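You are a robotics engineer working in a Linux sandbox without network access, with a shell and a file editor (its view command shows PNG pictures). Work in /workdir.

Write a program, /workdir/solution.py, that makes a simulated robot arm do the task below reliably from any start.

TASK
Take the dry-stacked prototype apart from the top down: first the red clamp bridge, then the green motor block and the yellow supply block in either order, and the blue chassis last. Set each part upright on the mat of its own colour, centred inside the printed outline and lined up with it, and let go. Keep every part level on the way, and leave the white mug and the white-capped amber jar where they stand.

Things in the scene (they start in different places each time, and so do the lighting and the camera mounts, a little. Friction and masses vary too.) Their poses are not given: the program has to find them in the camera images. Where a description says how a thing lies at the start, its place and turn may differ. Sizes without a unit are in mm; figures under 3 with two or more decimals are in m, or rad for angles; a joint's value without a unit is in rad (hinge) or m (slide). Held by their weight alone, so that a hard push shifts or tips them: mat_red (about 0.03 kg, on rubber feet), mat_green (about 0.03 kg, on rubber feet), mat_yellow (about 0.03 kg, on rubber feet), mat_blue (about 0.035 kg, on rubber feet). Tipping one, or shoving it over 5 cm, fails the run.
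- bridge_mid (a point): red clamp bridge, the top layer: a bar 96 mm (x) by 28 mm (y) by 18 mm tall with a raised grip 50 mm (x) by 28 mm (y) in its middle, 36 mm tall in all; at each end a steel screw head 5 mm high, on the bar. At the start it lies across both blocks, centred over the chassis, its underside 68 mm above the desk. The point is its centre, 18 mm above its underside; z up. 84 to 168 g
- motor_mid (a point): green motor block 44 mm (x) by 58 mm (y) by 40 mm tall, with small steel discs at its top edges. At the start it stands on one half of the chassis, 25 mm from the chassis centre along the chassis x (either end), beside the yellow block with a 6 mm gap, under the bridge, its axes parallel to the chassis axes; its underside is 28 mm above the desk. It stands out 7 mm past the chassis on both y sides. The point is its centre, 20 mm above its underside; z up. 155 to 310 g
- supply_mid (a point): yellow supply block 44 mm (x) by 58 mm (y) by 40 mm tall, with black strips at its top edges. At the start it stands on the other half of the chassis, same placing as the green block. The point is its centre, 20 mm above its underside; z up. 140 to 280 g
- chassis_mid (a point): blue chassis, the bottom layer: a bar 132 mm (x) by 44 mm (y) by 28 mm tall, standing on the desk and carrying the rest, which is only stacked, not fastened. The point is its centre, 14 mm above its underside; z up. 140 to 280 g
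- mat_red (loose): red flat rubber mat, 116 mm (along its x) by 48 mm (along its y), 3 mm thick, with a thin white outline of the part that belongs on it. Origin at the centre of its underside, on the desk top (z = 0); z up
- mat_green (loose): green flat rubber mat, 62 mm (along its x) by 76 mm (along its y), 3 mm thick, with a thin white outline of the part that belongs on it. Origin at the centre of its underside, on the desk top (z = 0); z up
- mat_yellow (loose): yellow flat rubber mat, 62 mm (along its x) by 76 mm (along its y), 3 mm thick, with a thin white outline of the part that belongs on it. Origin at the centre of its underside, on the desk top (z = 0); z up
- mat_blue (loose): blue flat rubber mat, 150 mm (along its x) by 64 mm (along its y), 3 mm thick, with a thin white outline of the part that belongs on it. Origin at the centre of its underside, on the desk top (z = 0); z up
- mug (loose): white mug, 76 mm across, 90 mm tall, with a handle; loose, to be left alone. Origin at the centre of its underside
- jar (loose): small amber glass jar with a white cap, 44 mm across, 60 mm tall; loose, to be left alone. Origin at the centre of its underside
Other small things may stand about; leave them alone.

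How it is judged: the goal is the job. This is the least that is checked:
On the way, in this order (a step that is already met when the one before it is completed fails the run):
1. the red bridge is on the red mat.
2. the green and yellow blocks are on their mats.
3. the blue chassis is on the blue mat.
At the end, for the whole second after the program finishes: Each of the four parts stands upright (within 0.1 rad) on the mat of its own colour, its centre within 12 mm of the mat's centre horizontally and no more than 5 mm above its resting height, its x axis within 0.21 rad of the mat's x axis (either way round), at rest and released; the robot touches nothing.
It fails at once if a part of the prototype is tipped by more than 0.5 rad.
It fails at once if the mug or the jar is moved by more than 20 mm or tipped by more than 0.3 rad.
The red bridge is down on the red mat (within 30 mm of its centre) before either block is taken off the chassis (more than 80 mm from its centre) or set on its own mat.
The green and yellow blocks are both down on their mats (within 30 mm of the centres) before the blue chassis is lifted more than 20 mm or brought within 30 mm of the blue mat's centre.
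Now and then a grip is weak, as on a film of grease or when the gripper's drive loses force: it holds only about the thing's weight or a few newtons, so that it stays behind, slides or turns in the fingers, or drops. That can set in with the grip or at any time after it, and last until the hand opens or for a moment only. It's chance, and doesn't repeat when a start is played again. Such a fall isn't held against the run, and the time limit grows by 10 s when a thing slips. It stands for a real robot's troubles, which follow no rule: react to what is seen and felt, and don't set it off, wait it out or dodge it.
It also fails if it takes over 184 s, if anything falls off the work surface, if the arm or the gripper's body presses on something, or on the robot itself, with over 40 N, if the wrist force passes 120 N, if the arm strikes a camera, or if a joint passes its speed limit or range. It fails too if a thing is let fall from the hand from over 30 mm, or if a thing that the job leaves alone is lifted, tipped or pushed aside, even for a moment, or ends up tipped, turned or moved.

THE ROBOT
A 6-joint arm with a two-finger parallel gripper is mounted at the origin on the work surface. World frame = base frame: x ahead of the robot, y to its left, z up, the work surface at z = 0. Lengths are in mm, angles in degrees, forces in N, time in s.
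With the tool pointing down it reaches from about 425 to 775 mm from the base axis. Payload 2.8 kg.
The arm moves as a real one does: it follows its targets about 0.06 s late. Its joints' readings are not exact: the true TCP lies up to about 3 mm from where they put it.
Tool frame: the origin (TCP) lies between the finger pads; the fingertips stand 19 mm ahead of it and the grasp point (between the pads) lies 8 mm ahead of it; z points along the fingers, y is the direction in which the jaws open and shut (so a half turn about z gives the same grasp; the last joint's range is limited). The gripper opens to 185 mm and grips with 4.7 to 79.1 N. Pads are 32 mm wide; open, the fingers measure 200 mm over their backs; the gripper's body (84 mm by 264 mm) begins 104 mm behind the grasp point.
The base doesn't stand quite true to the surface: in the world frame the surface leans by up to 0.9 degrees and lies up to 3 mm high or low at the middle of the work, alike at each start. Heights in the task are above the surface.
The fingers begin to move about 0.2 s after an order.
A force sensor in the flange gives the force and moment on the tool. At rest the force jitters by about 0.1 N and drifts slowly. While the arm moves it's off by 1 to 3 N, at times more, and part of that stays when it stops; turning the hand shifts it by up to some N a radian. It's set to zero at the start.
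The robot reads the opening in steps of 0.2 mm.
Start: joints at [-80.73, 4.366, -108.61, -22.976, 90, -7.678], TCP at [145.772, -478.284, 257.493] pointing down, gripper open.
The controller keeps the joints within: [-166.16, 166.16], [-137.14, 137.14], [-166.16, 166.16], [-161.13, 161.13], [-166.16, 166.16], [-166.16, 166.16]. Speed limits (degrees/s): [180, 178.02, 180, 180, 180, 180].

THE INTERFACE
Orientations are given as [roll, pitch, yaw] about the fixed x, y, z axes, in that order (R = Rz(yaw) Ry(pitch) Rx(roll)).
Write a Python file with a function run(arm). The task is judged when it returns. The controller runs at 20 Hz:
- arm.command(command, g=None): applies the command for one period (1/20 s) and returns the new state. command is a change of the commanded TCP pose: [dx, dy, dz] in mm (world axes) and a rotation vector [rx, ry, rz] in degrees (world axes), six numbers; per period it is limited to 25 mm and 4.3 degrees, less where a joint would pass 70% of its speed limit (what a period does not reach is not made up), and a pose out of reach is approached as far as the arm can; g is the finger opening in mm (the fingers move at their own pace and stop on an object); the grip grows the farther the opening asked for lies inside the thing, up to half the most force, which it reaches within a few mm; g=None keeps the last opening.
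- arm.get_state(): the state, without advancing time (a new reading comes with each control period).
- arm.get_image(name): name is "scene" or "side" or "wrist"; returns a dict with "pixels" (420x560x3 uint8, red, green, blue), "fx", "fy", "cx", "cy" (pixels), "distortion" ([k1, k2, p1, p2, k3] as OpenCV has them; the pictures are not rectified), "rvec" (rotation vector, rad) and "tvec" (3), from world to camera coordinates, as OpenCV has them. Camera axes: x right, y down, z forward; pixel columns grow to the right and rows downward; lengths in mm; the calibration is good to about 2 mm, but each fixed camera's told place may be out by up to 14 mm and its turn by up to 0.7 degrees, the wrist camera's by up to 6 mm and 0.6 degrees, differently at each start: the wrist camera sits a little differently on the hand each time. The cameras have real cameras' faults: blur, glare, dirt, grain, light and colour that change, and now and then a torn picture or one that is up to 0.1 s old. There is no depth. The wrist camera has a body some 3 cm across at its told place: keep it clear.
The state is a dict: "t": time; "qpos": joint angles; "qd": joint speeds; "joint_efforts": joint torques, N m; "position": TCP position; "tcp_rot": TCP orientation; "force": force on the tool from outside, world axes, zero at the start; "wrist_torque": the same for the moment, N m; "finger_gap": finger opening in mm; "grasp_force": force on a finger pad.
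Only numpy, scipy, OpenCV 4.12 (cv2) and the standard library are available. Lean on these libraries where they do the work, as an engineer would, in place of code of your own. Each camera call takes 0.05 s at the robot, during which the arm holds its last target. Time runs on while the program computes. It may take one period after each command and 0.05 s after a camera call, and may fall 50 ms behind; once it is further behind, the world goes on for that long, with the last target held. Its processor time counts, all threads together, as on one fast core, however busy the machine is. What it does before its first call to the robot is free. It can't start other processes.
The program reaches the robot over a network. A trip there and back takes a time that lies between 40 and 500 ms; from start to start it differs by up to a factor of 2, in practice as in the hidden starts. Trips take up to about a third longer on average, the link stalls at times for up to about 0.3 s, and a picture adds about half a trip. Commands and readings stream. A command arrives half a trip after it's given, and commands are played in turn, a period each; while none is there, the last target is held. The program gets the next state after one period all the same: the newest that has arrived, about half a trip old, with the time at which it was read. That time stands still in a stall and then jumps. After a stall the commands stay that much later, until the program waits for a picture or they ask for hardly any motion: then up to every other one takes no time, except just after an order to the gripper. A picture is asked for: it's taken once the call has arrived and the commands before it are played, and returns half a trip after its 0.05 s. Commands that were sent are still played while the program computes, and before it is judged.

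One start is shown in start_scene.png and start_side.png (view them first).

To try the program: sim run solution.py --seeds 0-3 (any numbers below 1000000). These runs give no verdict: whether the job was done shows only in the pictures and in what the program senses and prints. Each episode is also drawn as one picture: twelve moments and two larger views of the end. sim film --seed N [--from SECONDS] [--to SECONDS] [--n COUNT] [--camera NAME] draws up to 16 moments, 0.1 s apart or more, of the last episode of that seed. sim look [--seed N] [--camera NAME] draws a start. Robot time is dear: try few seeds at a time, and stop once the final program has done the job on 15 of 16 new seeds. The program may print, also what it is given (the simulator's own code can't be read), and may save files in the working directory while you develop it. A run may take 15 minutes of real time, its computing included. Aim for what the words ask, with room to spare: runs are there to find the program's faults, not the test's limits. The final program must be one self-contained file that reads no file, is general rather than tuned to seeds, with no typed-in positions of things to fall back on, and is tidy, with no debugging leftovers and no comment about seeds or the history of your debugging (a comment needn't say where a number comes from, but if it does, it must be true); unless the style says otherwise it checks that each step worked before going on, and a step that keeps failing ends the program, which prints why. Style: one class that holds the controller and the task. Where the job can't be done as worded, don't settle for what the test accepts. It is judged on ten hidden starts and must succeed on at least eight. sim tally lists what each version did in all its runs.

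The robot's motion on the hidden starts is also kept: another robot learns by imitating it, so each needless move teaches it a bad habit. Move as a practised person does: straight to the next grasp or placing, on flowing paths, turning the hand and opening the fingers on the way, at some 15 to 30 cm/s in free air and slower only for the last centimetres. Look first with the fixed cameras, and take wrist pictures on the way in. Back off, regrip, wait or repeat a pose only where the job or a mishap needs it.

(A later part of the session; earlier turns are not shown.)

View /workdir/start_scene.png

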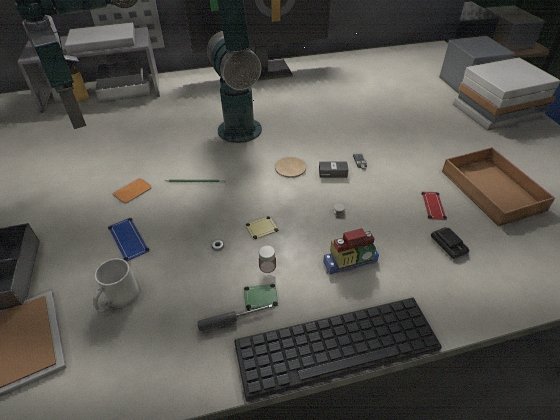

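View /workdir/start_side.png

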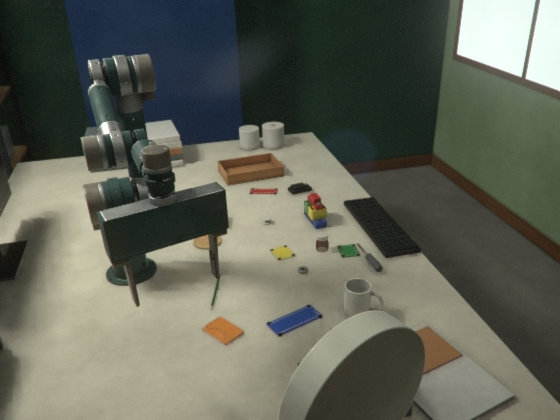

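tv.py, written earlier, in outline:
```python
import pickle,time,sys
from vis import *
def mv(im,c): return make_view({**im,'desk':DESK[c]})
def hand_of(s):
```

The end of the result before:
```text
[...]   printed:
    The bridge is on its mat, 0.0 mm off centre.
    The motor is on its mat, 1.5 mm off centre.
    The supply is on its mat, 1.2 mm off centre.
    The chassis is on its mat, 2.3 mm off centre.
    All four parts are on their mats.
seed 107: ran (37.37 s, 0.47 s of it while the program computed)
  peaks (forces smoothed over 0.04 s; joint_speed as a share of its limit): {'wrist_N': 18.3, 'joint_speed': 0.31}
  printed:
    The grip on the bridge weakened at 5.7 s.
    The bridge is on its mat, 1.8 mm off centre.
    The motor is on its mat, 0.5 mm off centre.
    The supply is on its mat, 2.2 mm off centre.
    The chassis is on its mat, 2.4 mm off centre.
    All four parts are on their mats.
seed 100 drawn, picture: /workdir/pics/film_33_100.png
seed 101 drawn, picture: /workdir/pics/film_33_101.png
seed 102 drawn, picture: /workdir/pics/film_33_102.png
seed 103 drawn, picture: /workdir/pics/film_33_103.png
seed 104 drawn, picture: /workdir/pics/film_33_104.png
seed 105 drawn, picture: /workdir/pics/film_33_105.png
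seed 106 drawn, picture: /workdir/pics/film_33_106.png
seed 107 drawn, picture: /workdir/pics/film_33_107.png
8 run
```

```bash
cd /workdir; cat > fe.py <<'E'
import cv2,numpy as np,sys,glob
T=[]
for s in sys.argv[1:]:
    I=cv2.imread(sorted(glob.glob(f'pics/film_*_{s}.png'))[-1])[675:]
    a=I[40:400,160:400];b=cv2.resize(I[170:380,810:1050],(411,360),interpolation=cv2.INTER_CUBIC)
    J=np.hstack([a,b]);cv2.putText(J,s,(5,22),0,.7,(0,0,255),2);T.append(J)
cv2.imwrite('m.png',cv2.resize(np.vstack([np.hstack(T[i:i+2]) for i in range(0,len(T),2)]),None,fx=1.3,fy=1.3))
E
python3 fe.py $(seq 100 107); sim film --seed 102 --camera wrist --from 19 --to 24.5 --n 12 | tee o.txt; cp $(grep -o '/workdir/.*png' o.txt) m2.png
```

View /workdir/m.png

View /workdir/m2.png

```text
picture: /workdir/pics/part_0_102.png
```

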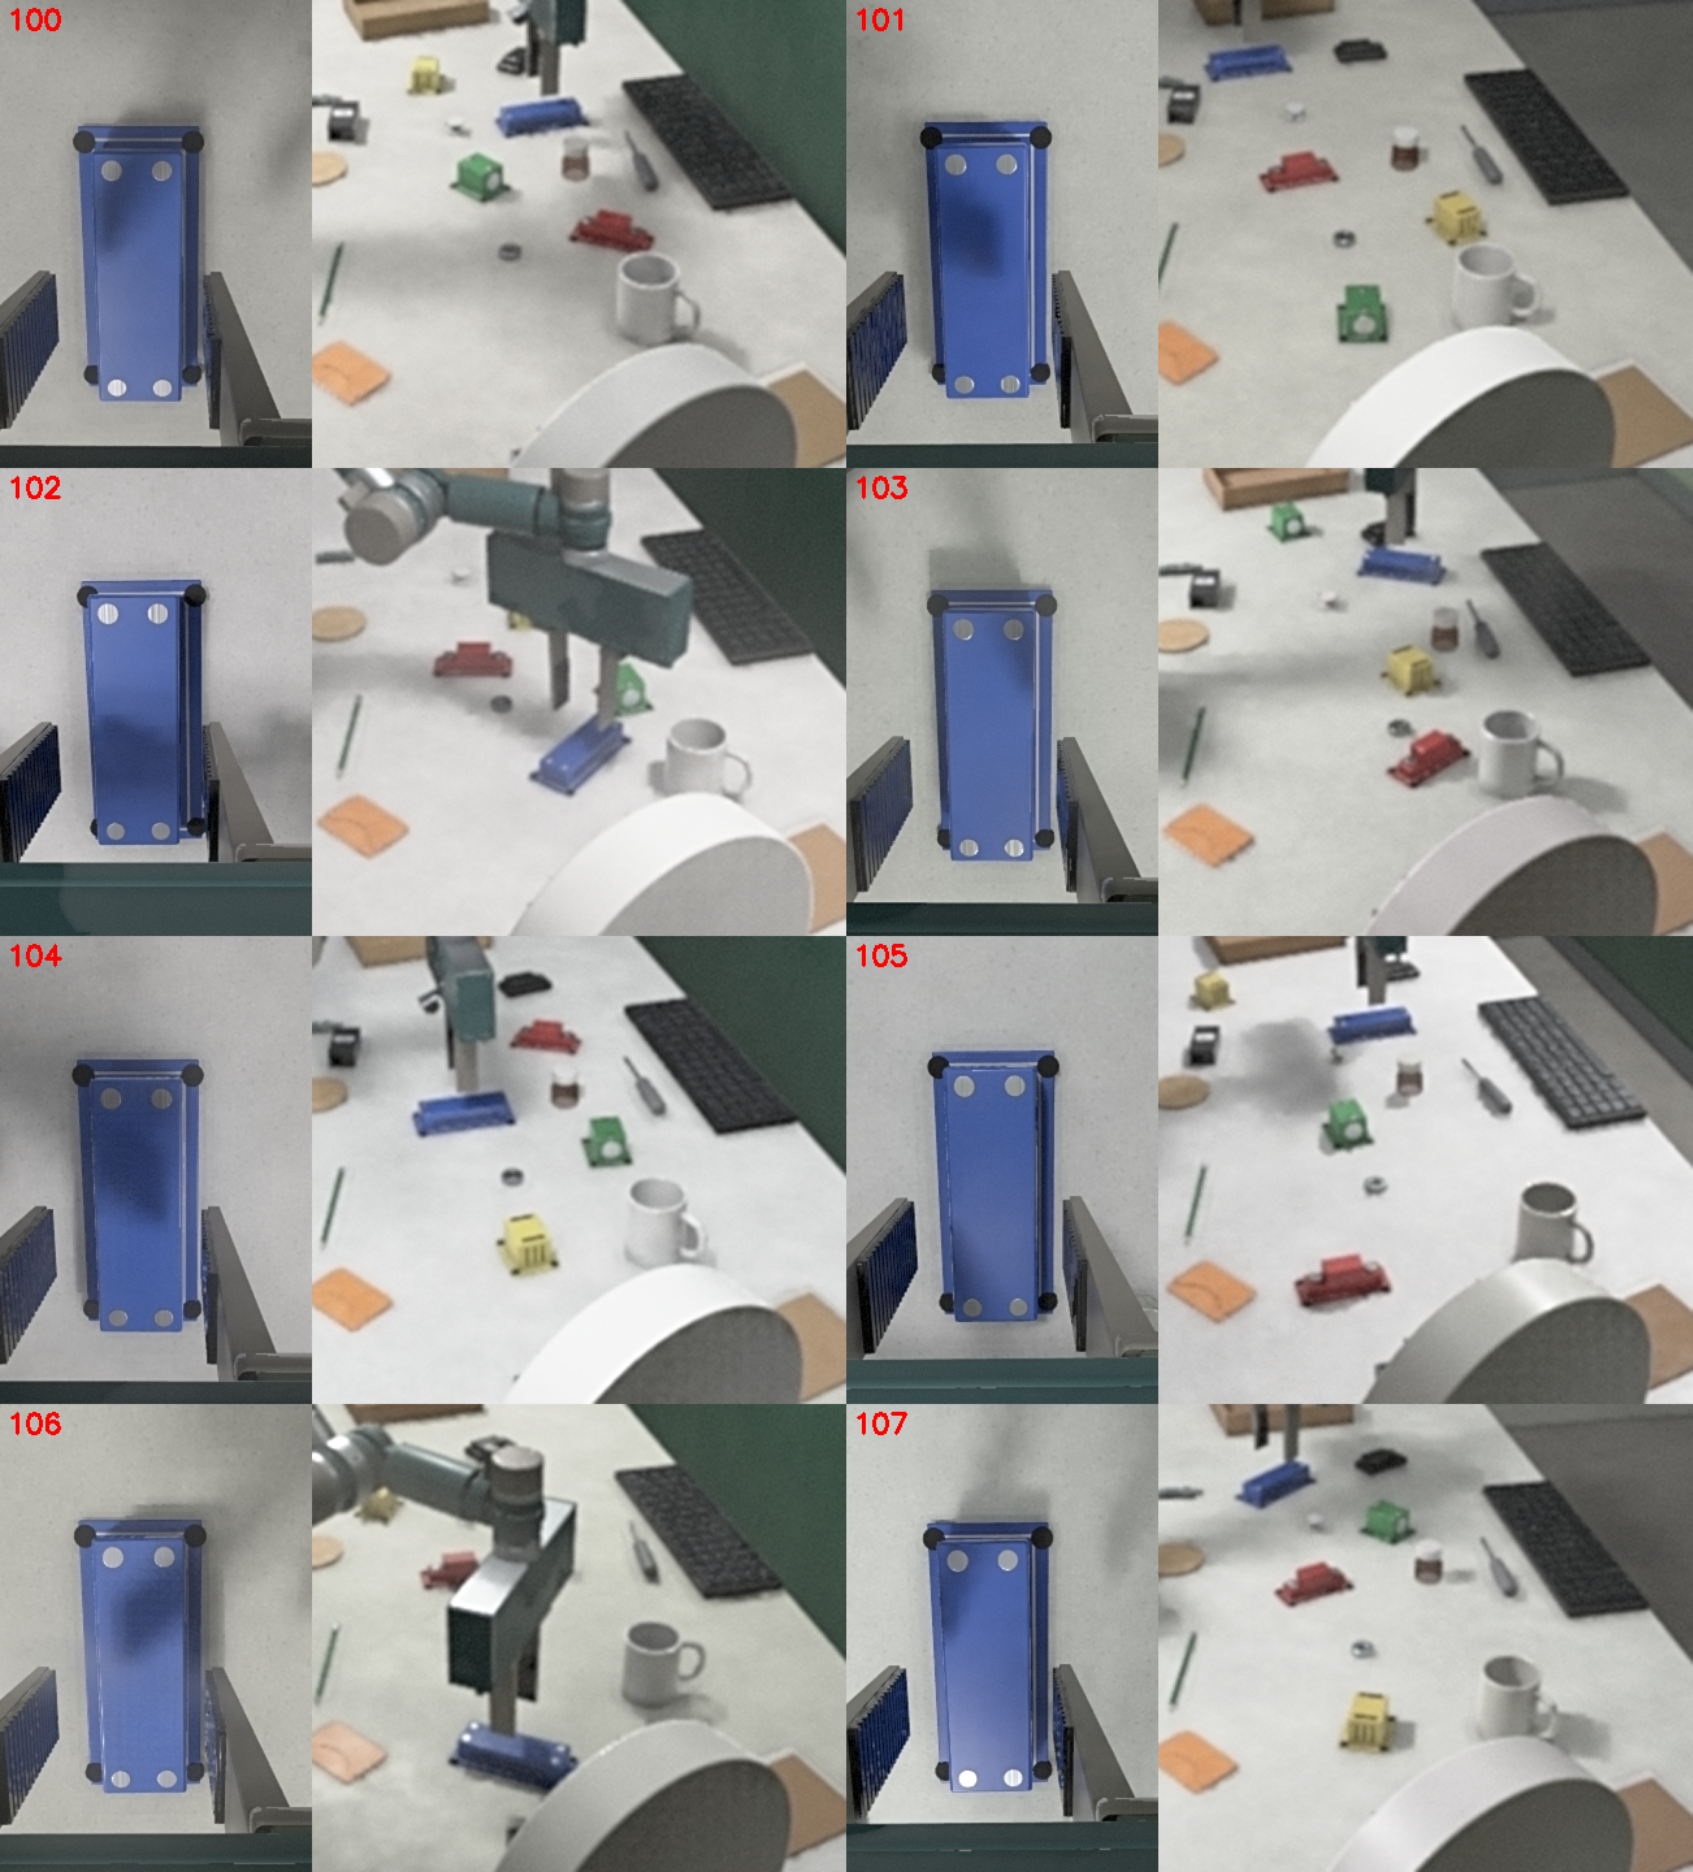

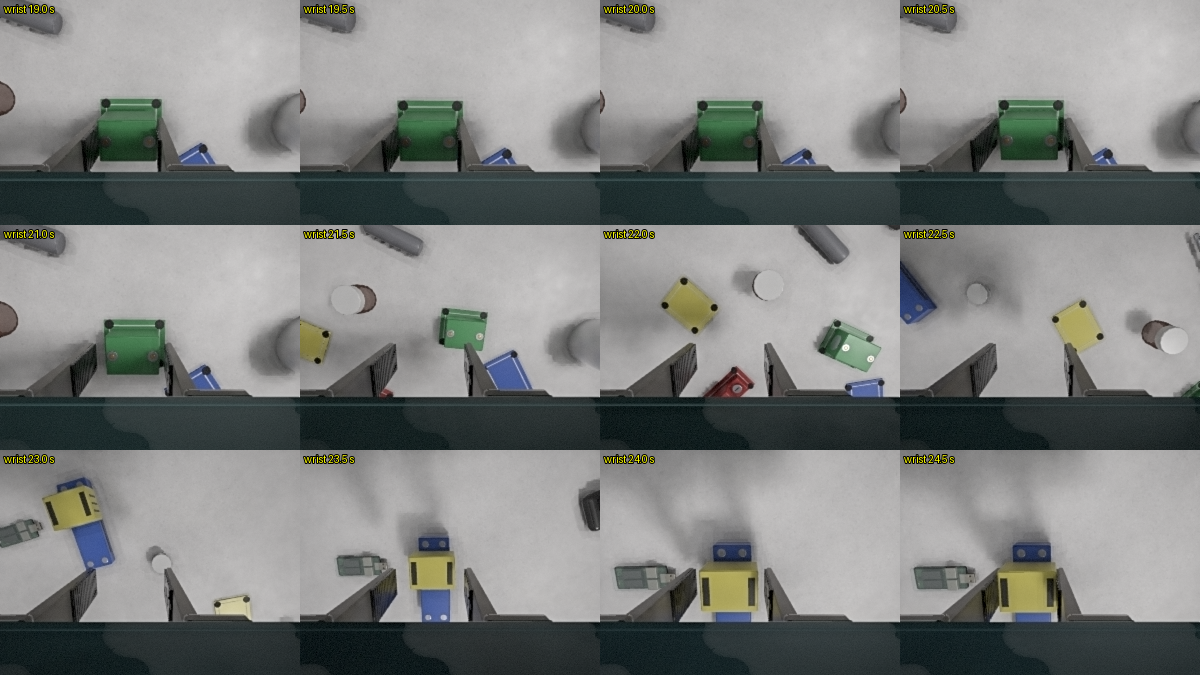

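```bash
cd /workdir; export OMP_NUM_THREADS=1 OPENBLAS_NUM_THREADS=1; for s in $(seq 10 79); do f=$(sim look --seed $s --camera wrist| awk '{print $2}'); mv $f looks/w$s.png; done
cat > t11.py <<'E'
from tv import *
d=pickle.load(open('data/s0.pkl','rb'));h,_=hand_of(d['state']);R=[]
for s in range(10,80):
    I=cv2.imread(f'looks/w{s}.png');m,e=calibrate_mount(make_view({**d['wrist'][0],'pixels':I[...,::-1]}),h,184.62);R.append((e,s,m,I))
R.sort(key=lambda r:-r[0])
for e,s,m,I in R[:8]:print(s,round(e,2),m[:3],np.degrees(m[3:]))
M=np.array([r[2] for r in R]);print(M.mean(0),np.abs(M).max(0),np.median([r[0] for r in R]))
cv2.imwrite('m.png',np.vstack([np.hstack([r[3] for r in R[i:i+3]]) for i in(0,3)]))
E
python3 t11.py
```

View /workdir/m.png

```text
20 0.34 [-1.74  0.06  3.14] [0.04 0.03 0.16]
38 0.34 [-2.22 -2.37  3.06] [ 0.07 -0.02 -0.04]
50 0.34 [-3.33  0.77  3.02] [-0.    0.   -0.03]
59 0.33 [0.06 2.83 1.71] [0.01 0.15 0.24]
32 0.33 [-0.13  0.58  4.93] [ 0.01  0.04 -0.1 ]
41 0.33 [-1.54  2.18  7.01] [ 0.03 -0.02 -0.01]
14 0.32 [-2.39 -1.8   2.54] [0.06 0.05 0.23]
69 0.32 [-2.11  5.22  3.32] [-0.02 -0.02 -0.09]
[-0.8   0.64  2.06  0.    0.    0.  ] [5.94 6.25 7.04 0.   0.01 0.01] 0.2556796946791754
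```

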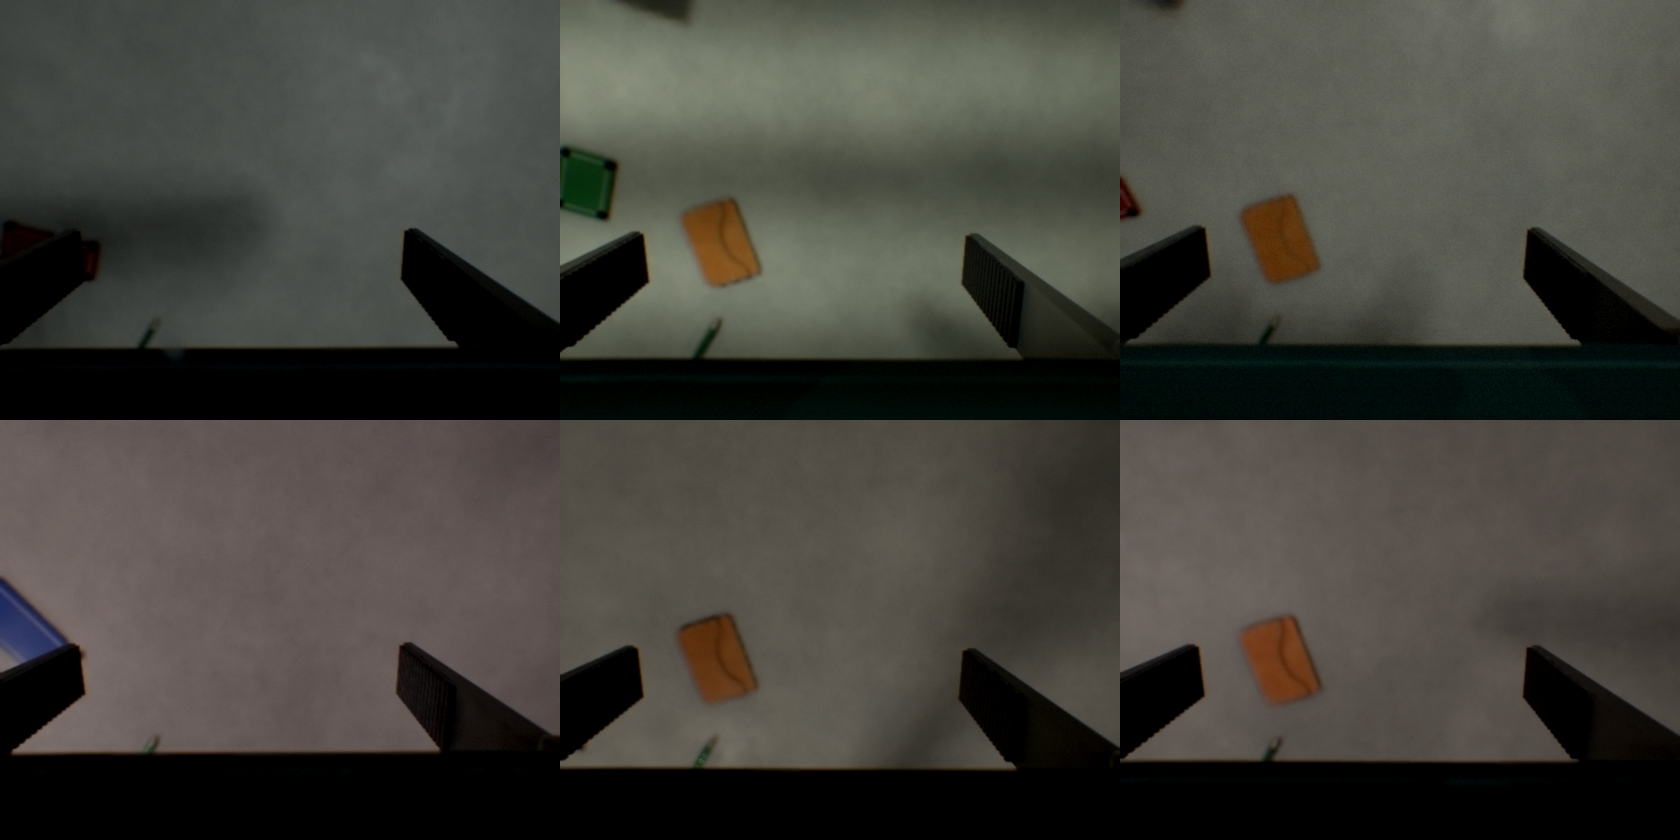

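```bash
cd /workdir; sim run solution.py --seeds 108-115; python3 fe.py $(seq 108 115); sim tally; grep -niE 'dbg|seed|debug|open\(|pickle' solution.py; grep -c '^class ' solution.py
```

View /workdir/m.png

```text
seed 108: ran (40.61 s, 0.54 s of it while the program computed)
  peaks (forces smoothed over 0.04 s; joint_speed as a share of its limit): {'wrist_N': 27.89, 'joint_speed': 0.48}
  printed:
    The bridge is on its mat, 1.7 mm off centre.
    The motor is on its mat, 1.6 mm off centre.
    The grip on the supply weakened at 25.1 s.
    The supply is on its mat, 2.1 mm off centre.
    The chassis is on its mat, 2.4 mm off centre.
    All four parts are on their mats.
seed 109: ran (38.55 s, 0.5 s of it while the program computed)
  peaks (forces smoothed over 0.04 s; joint_speed as a share of its limit): {'wrist_N': 17.52, 'joint_speed': 0.34}
  printed:
    The bridge is on its mat, 4.7 mm off centre.
    The motor is on its mat, 3.5 mm off centre.
    The supply is on its mat, 1.1 mm off centre.
    The chassis is on its mat, 1.6 mm off centre.
    All four parts are on their mats.
seed 110: ran (36.29 s, 0.6 s of it while the program computed)
  peaks (forces smoothed over 0.04 s; joint_speed as a share of its limit): {'wrist_N': 13.45, 'joint_speed': 0.32}
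  printed:
    The bridge is on its mat, 3.0 mm off centre.
    The motor is on its mat, 3.5 mm off centre.
    The supply is on its mat, 2.9 mm off centre.
    The chassis is on its mat, 3.5 mm off centre.
    All four parts are on their mats.
seed 111: ran (43.81 s, 0.56 s of it while the program computed)
  peaks (forces smoothed over 0.04 s; joint_speed as a share of its limit): {'wrist_N': 19.69, 'joint_speed': 0.47}
  printed:
    The bridge is on its mat, 2.9 mm off centre.
    The motor is on its mat, 1.2 mm off centre.
    The grip on the supply weakened at 24.1 s.
    The supply is on its mat, 2.3 mm off centre.
    The chassis is on its mat, 1.9 mm off centre.
    All four parts are on their mats.
seed 112: ran (35.38 s, 0.41 s of it while the program computed)
  peaks (forces smoothed over 0.04 s; joint_speed as a share of its limit): {'wrist_N': 15.12, 'joint_speed': 0.5}
  printed:
    The bridge is on its mat, 0.5 mm off centre.
    The motor is on its mat, 1.6 mm off centre.
    The supply is on its mat, 1.2 mm off centre.
    The chassis is on its mat, 0.5 mm off centre.
    All four parts are on their mats.
seed 113: ran (40.37 s, 0.62 s of it while the program computed)
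  peaks (forces smoothed over 0.04 s; joint_speed as a share of its limit): {'wrist_N': 31.95, 'joint_speed': 0.43}
  printed:
    The grip on the bridge weakened at 6.6 s.
    The bridge is on its mat, 1.6 mm off centre.
    The motor is on its mat, 0.6 mm off centre.
    The supply is on its mat, 1.1 mm off centre.
    The chassis is on its mat, 0.8 mm off centre.
    All four parts are on their mats.
seed 114: ran (37.05 s, 0.53 s of it while the program computed)
  peaks (forces smoothed over 0.04 s; joint_speed as a share of its limit): {'wrist_N': 14.38, 'joint_speed': 0.4}
  printed:
    The bridge is on its mat, 1.3 mm off centre.
    The motor is on its mat, 2.4 mm off centre.
    The supply is on its mat, 3.1 mm off centre.
    The chassis is on its mat, 0.0 mm off centre.
    All four parts are on their mats.
seed 115: ran (38.88 s, 0.4 s of it while the program computed)
  peaks (forces smoothed over 0.04 s; joint_speed as a share of its limit): {'wrist_N': 18.78, 'joint_speed': 0.35}
  printed:
    The bridge is on its mat, 2.3 mm off centre.
    The motor is on its mat, 2.3 mm off centre.
    The supply is on its mat, 0.6 mm off centre.
    The chassis is on its mat, 1.8 mm off centre.
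    All four parts are on their mats.
seed 108 drawn, picture: /workdir/pics/film_41_108.png
seed 109 drawn, picture: /workdir/pics/film_41_109.png
seed 110 drawn, picture: /workdir/pics/film_41_110.png
seed 111 drawn, picture: /workdir/pics/film_41_111.png
seed 112 drawn, picture: /workdir/pics/film_41_112.png
seed 113 drawn, picture: /workdir/pics/film_41_113.png
seed 114 drawn, picture: /workdir/pics/film_41_114.png
seed 115 drawn, picture: /workdir/pics/film_41_115.png
8 run
version 1, probe0.py: 8 runs, on seeds 0-7; peak wrist force 0 N, highest fall 0 mm, largest shift of a thing to be left alone 0 mm
version 2, probe1.py: 1 runs, on seeds 0; peak wrist force 1 N, highest fall 0 mm, largest shift of a thing to be left alone 0 mm
version 3, probe2.py: 2 runs, on seeds 0,2; peak wrist force 98 N, highest fall 0 mm, largest shift of a thing to be left alone 0 mm
version 4, dev.py: 3 runs, on seeds 0-2; peak wrist force 20 N, highest fall 0 mm, largest shift of a thing to be left alone 0 mm
version 5, dev.py: 6 runs, on seeds 1-6; peak wrist force 29 N, highest fall 0 mm, largest shift of a thing to be left alone 0 mm
version 6, dev.py: 3 runs, on seeds 7-9; peak wrist force 108 N, highest fall 87 mm, largest shift of a thing to be left alone 0 mm
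version 7, dev.py: 2 runs, on seeds 7,40; peak wrist force 54 N, highest fall 88 mm, largest shift of a thing to be left alone 71 mm
version 8, solution.py as it stands: 16 runs, on seeds 100-115; peak wrist force 32 N, highest fall 1 mm, largest shift of a thing to be left alone 0 mm
1
```

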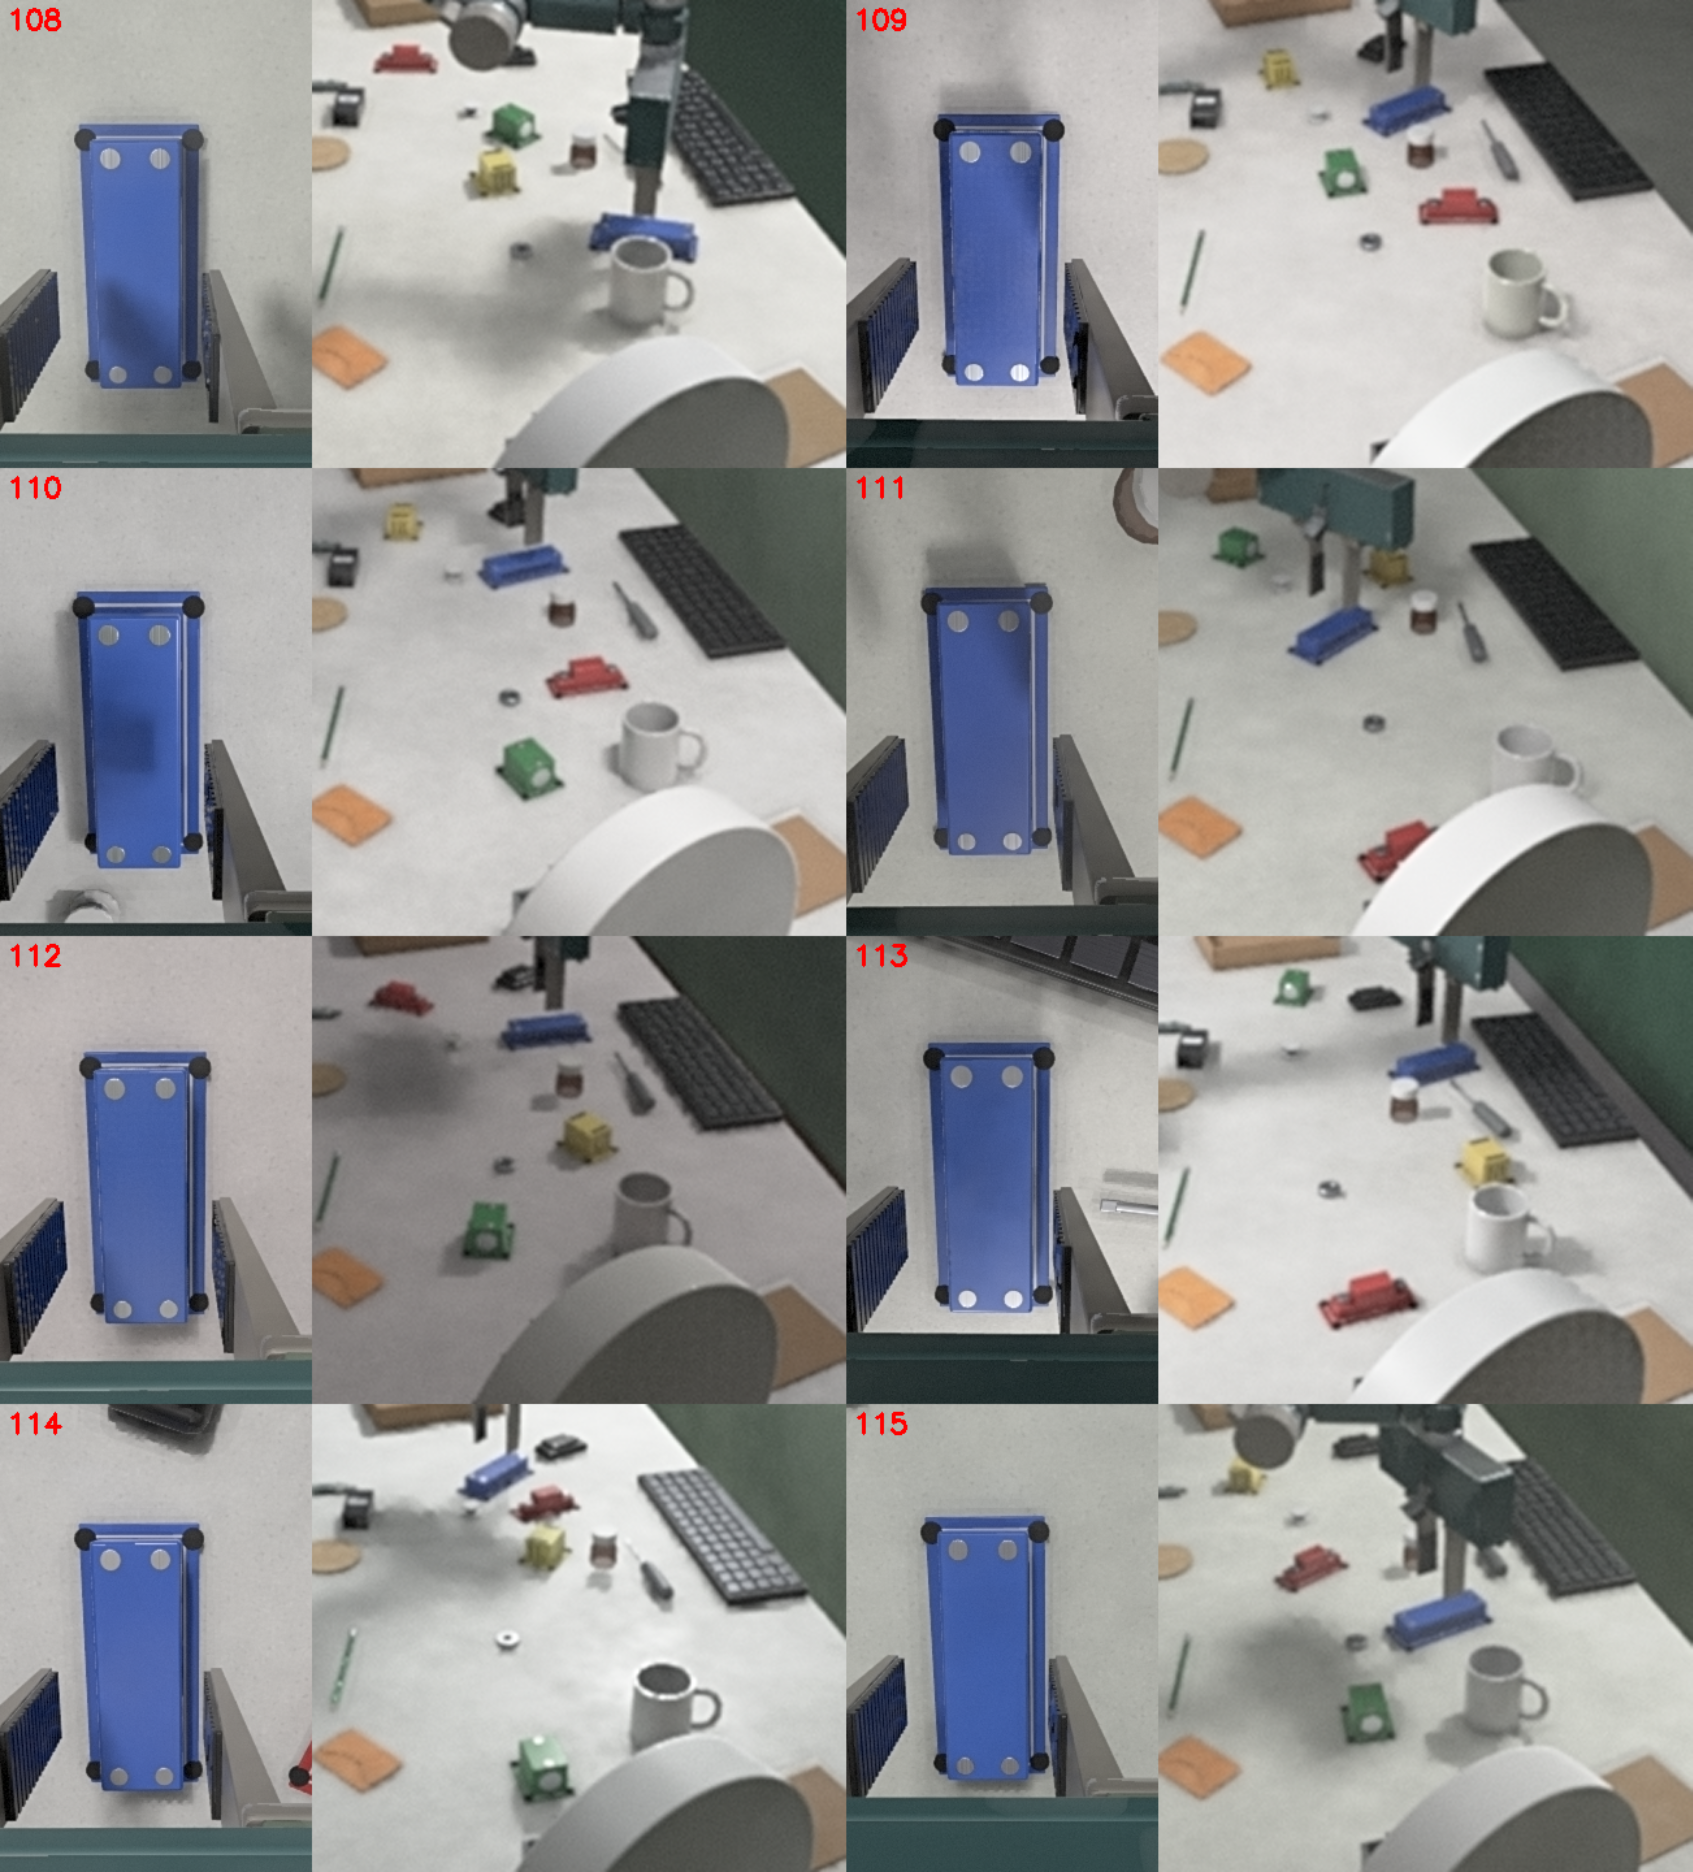

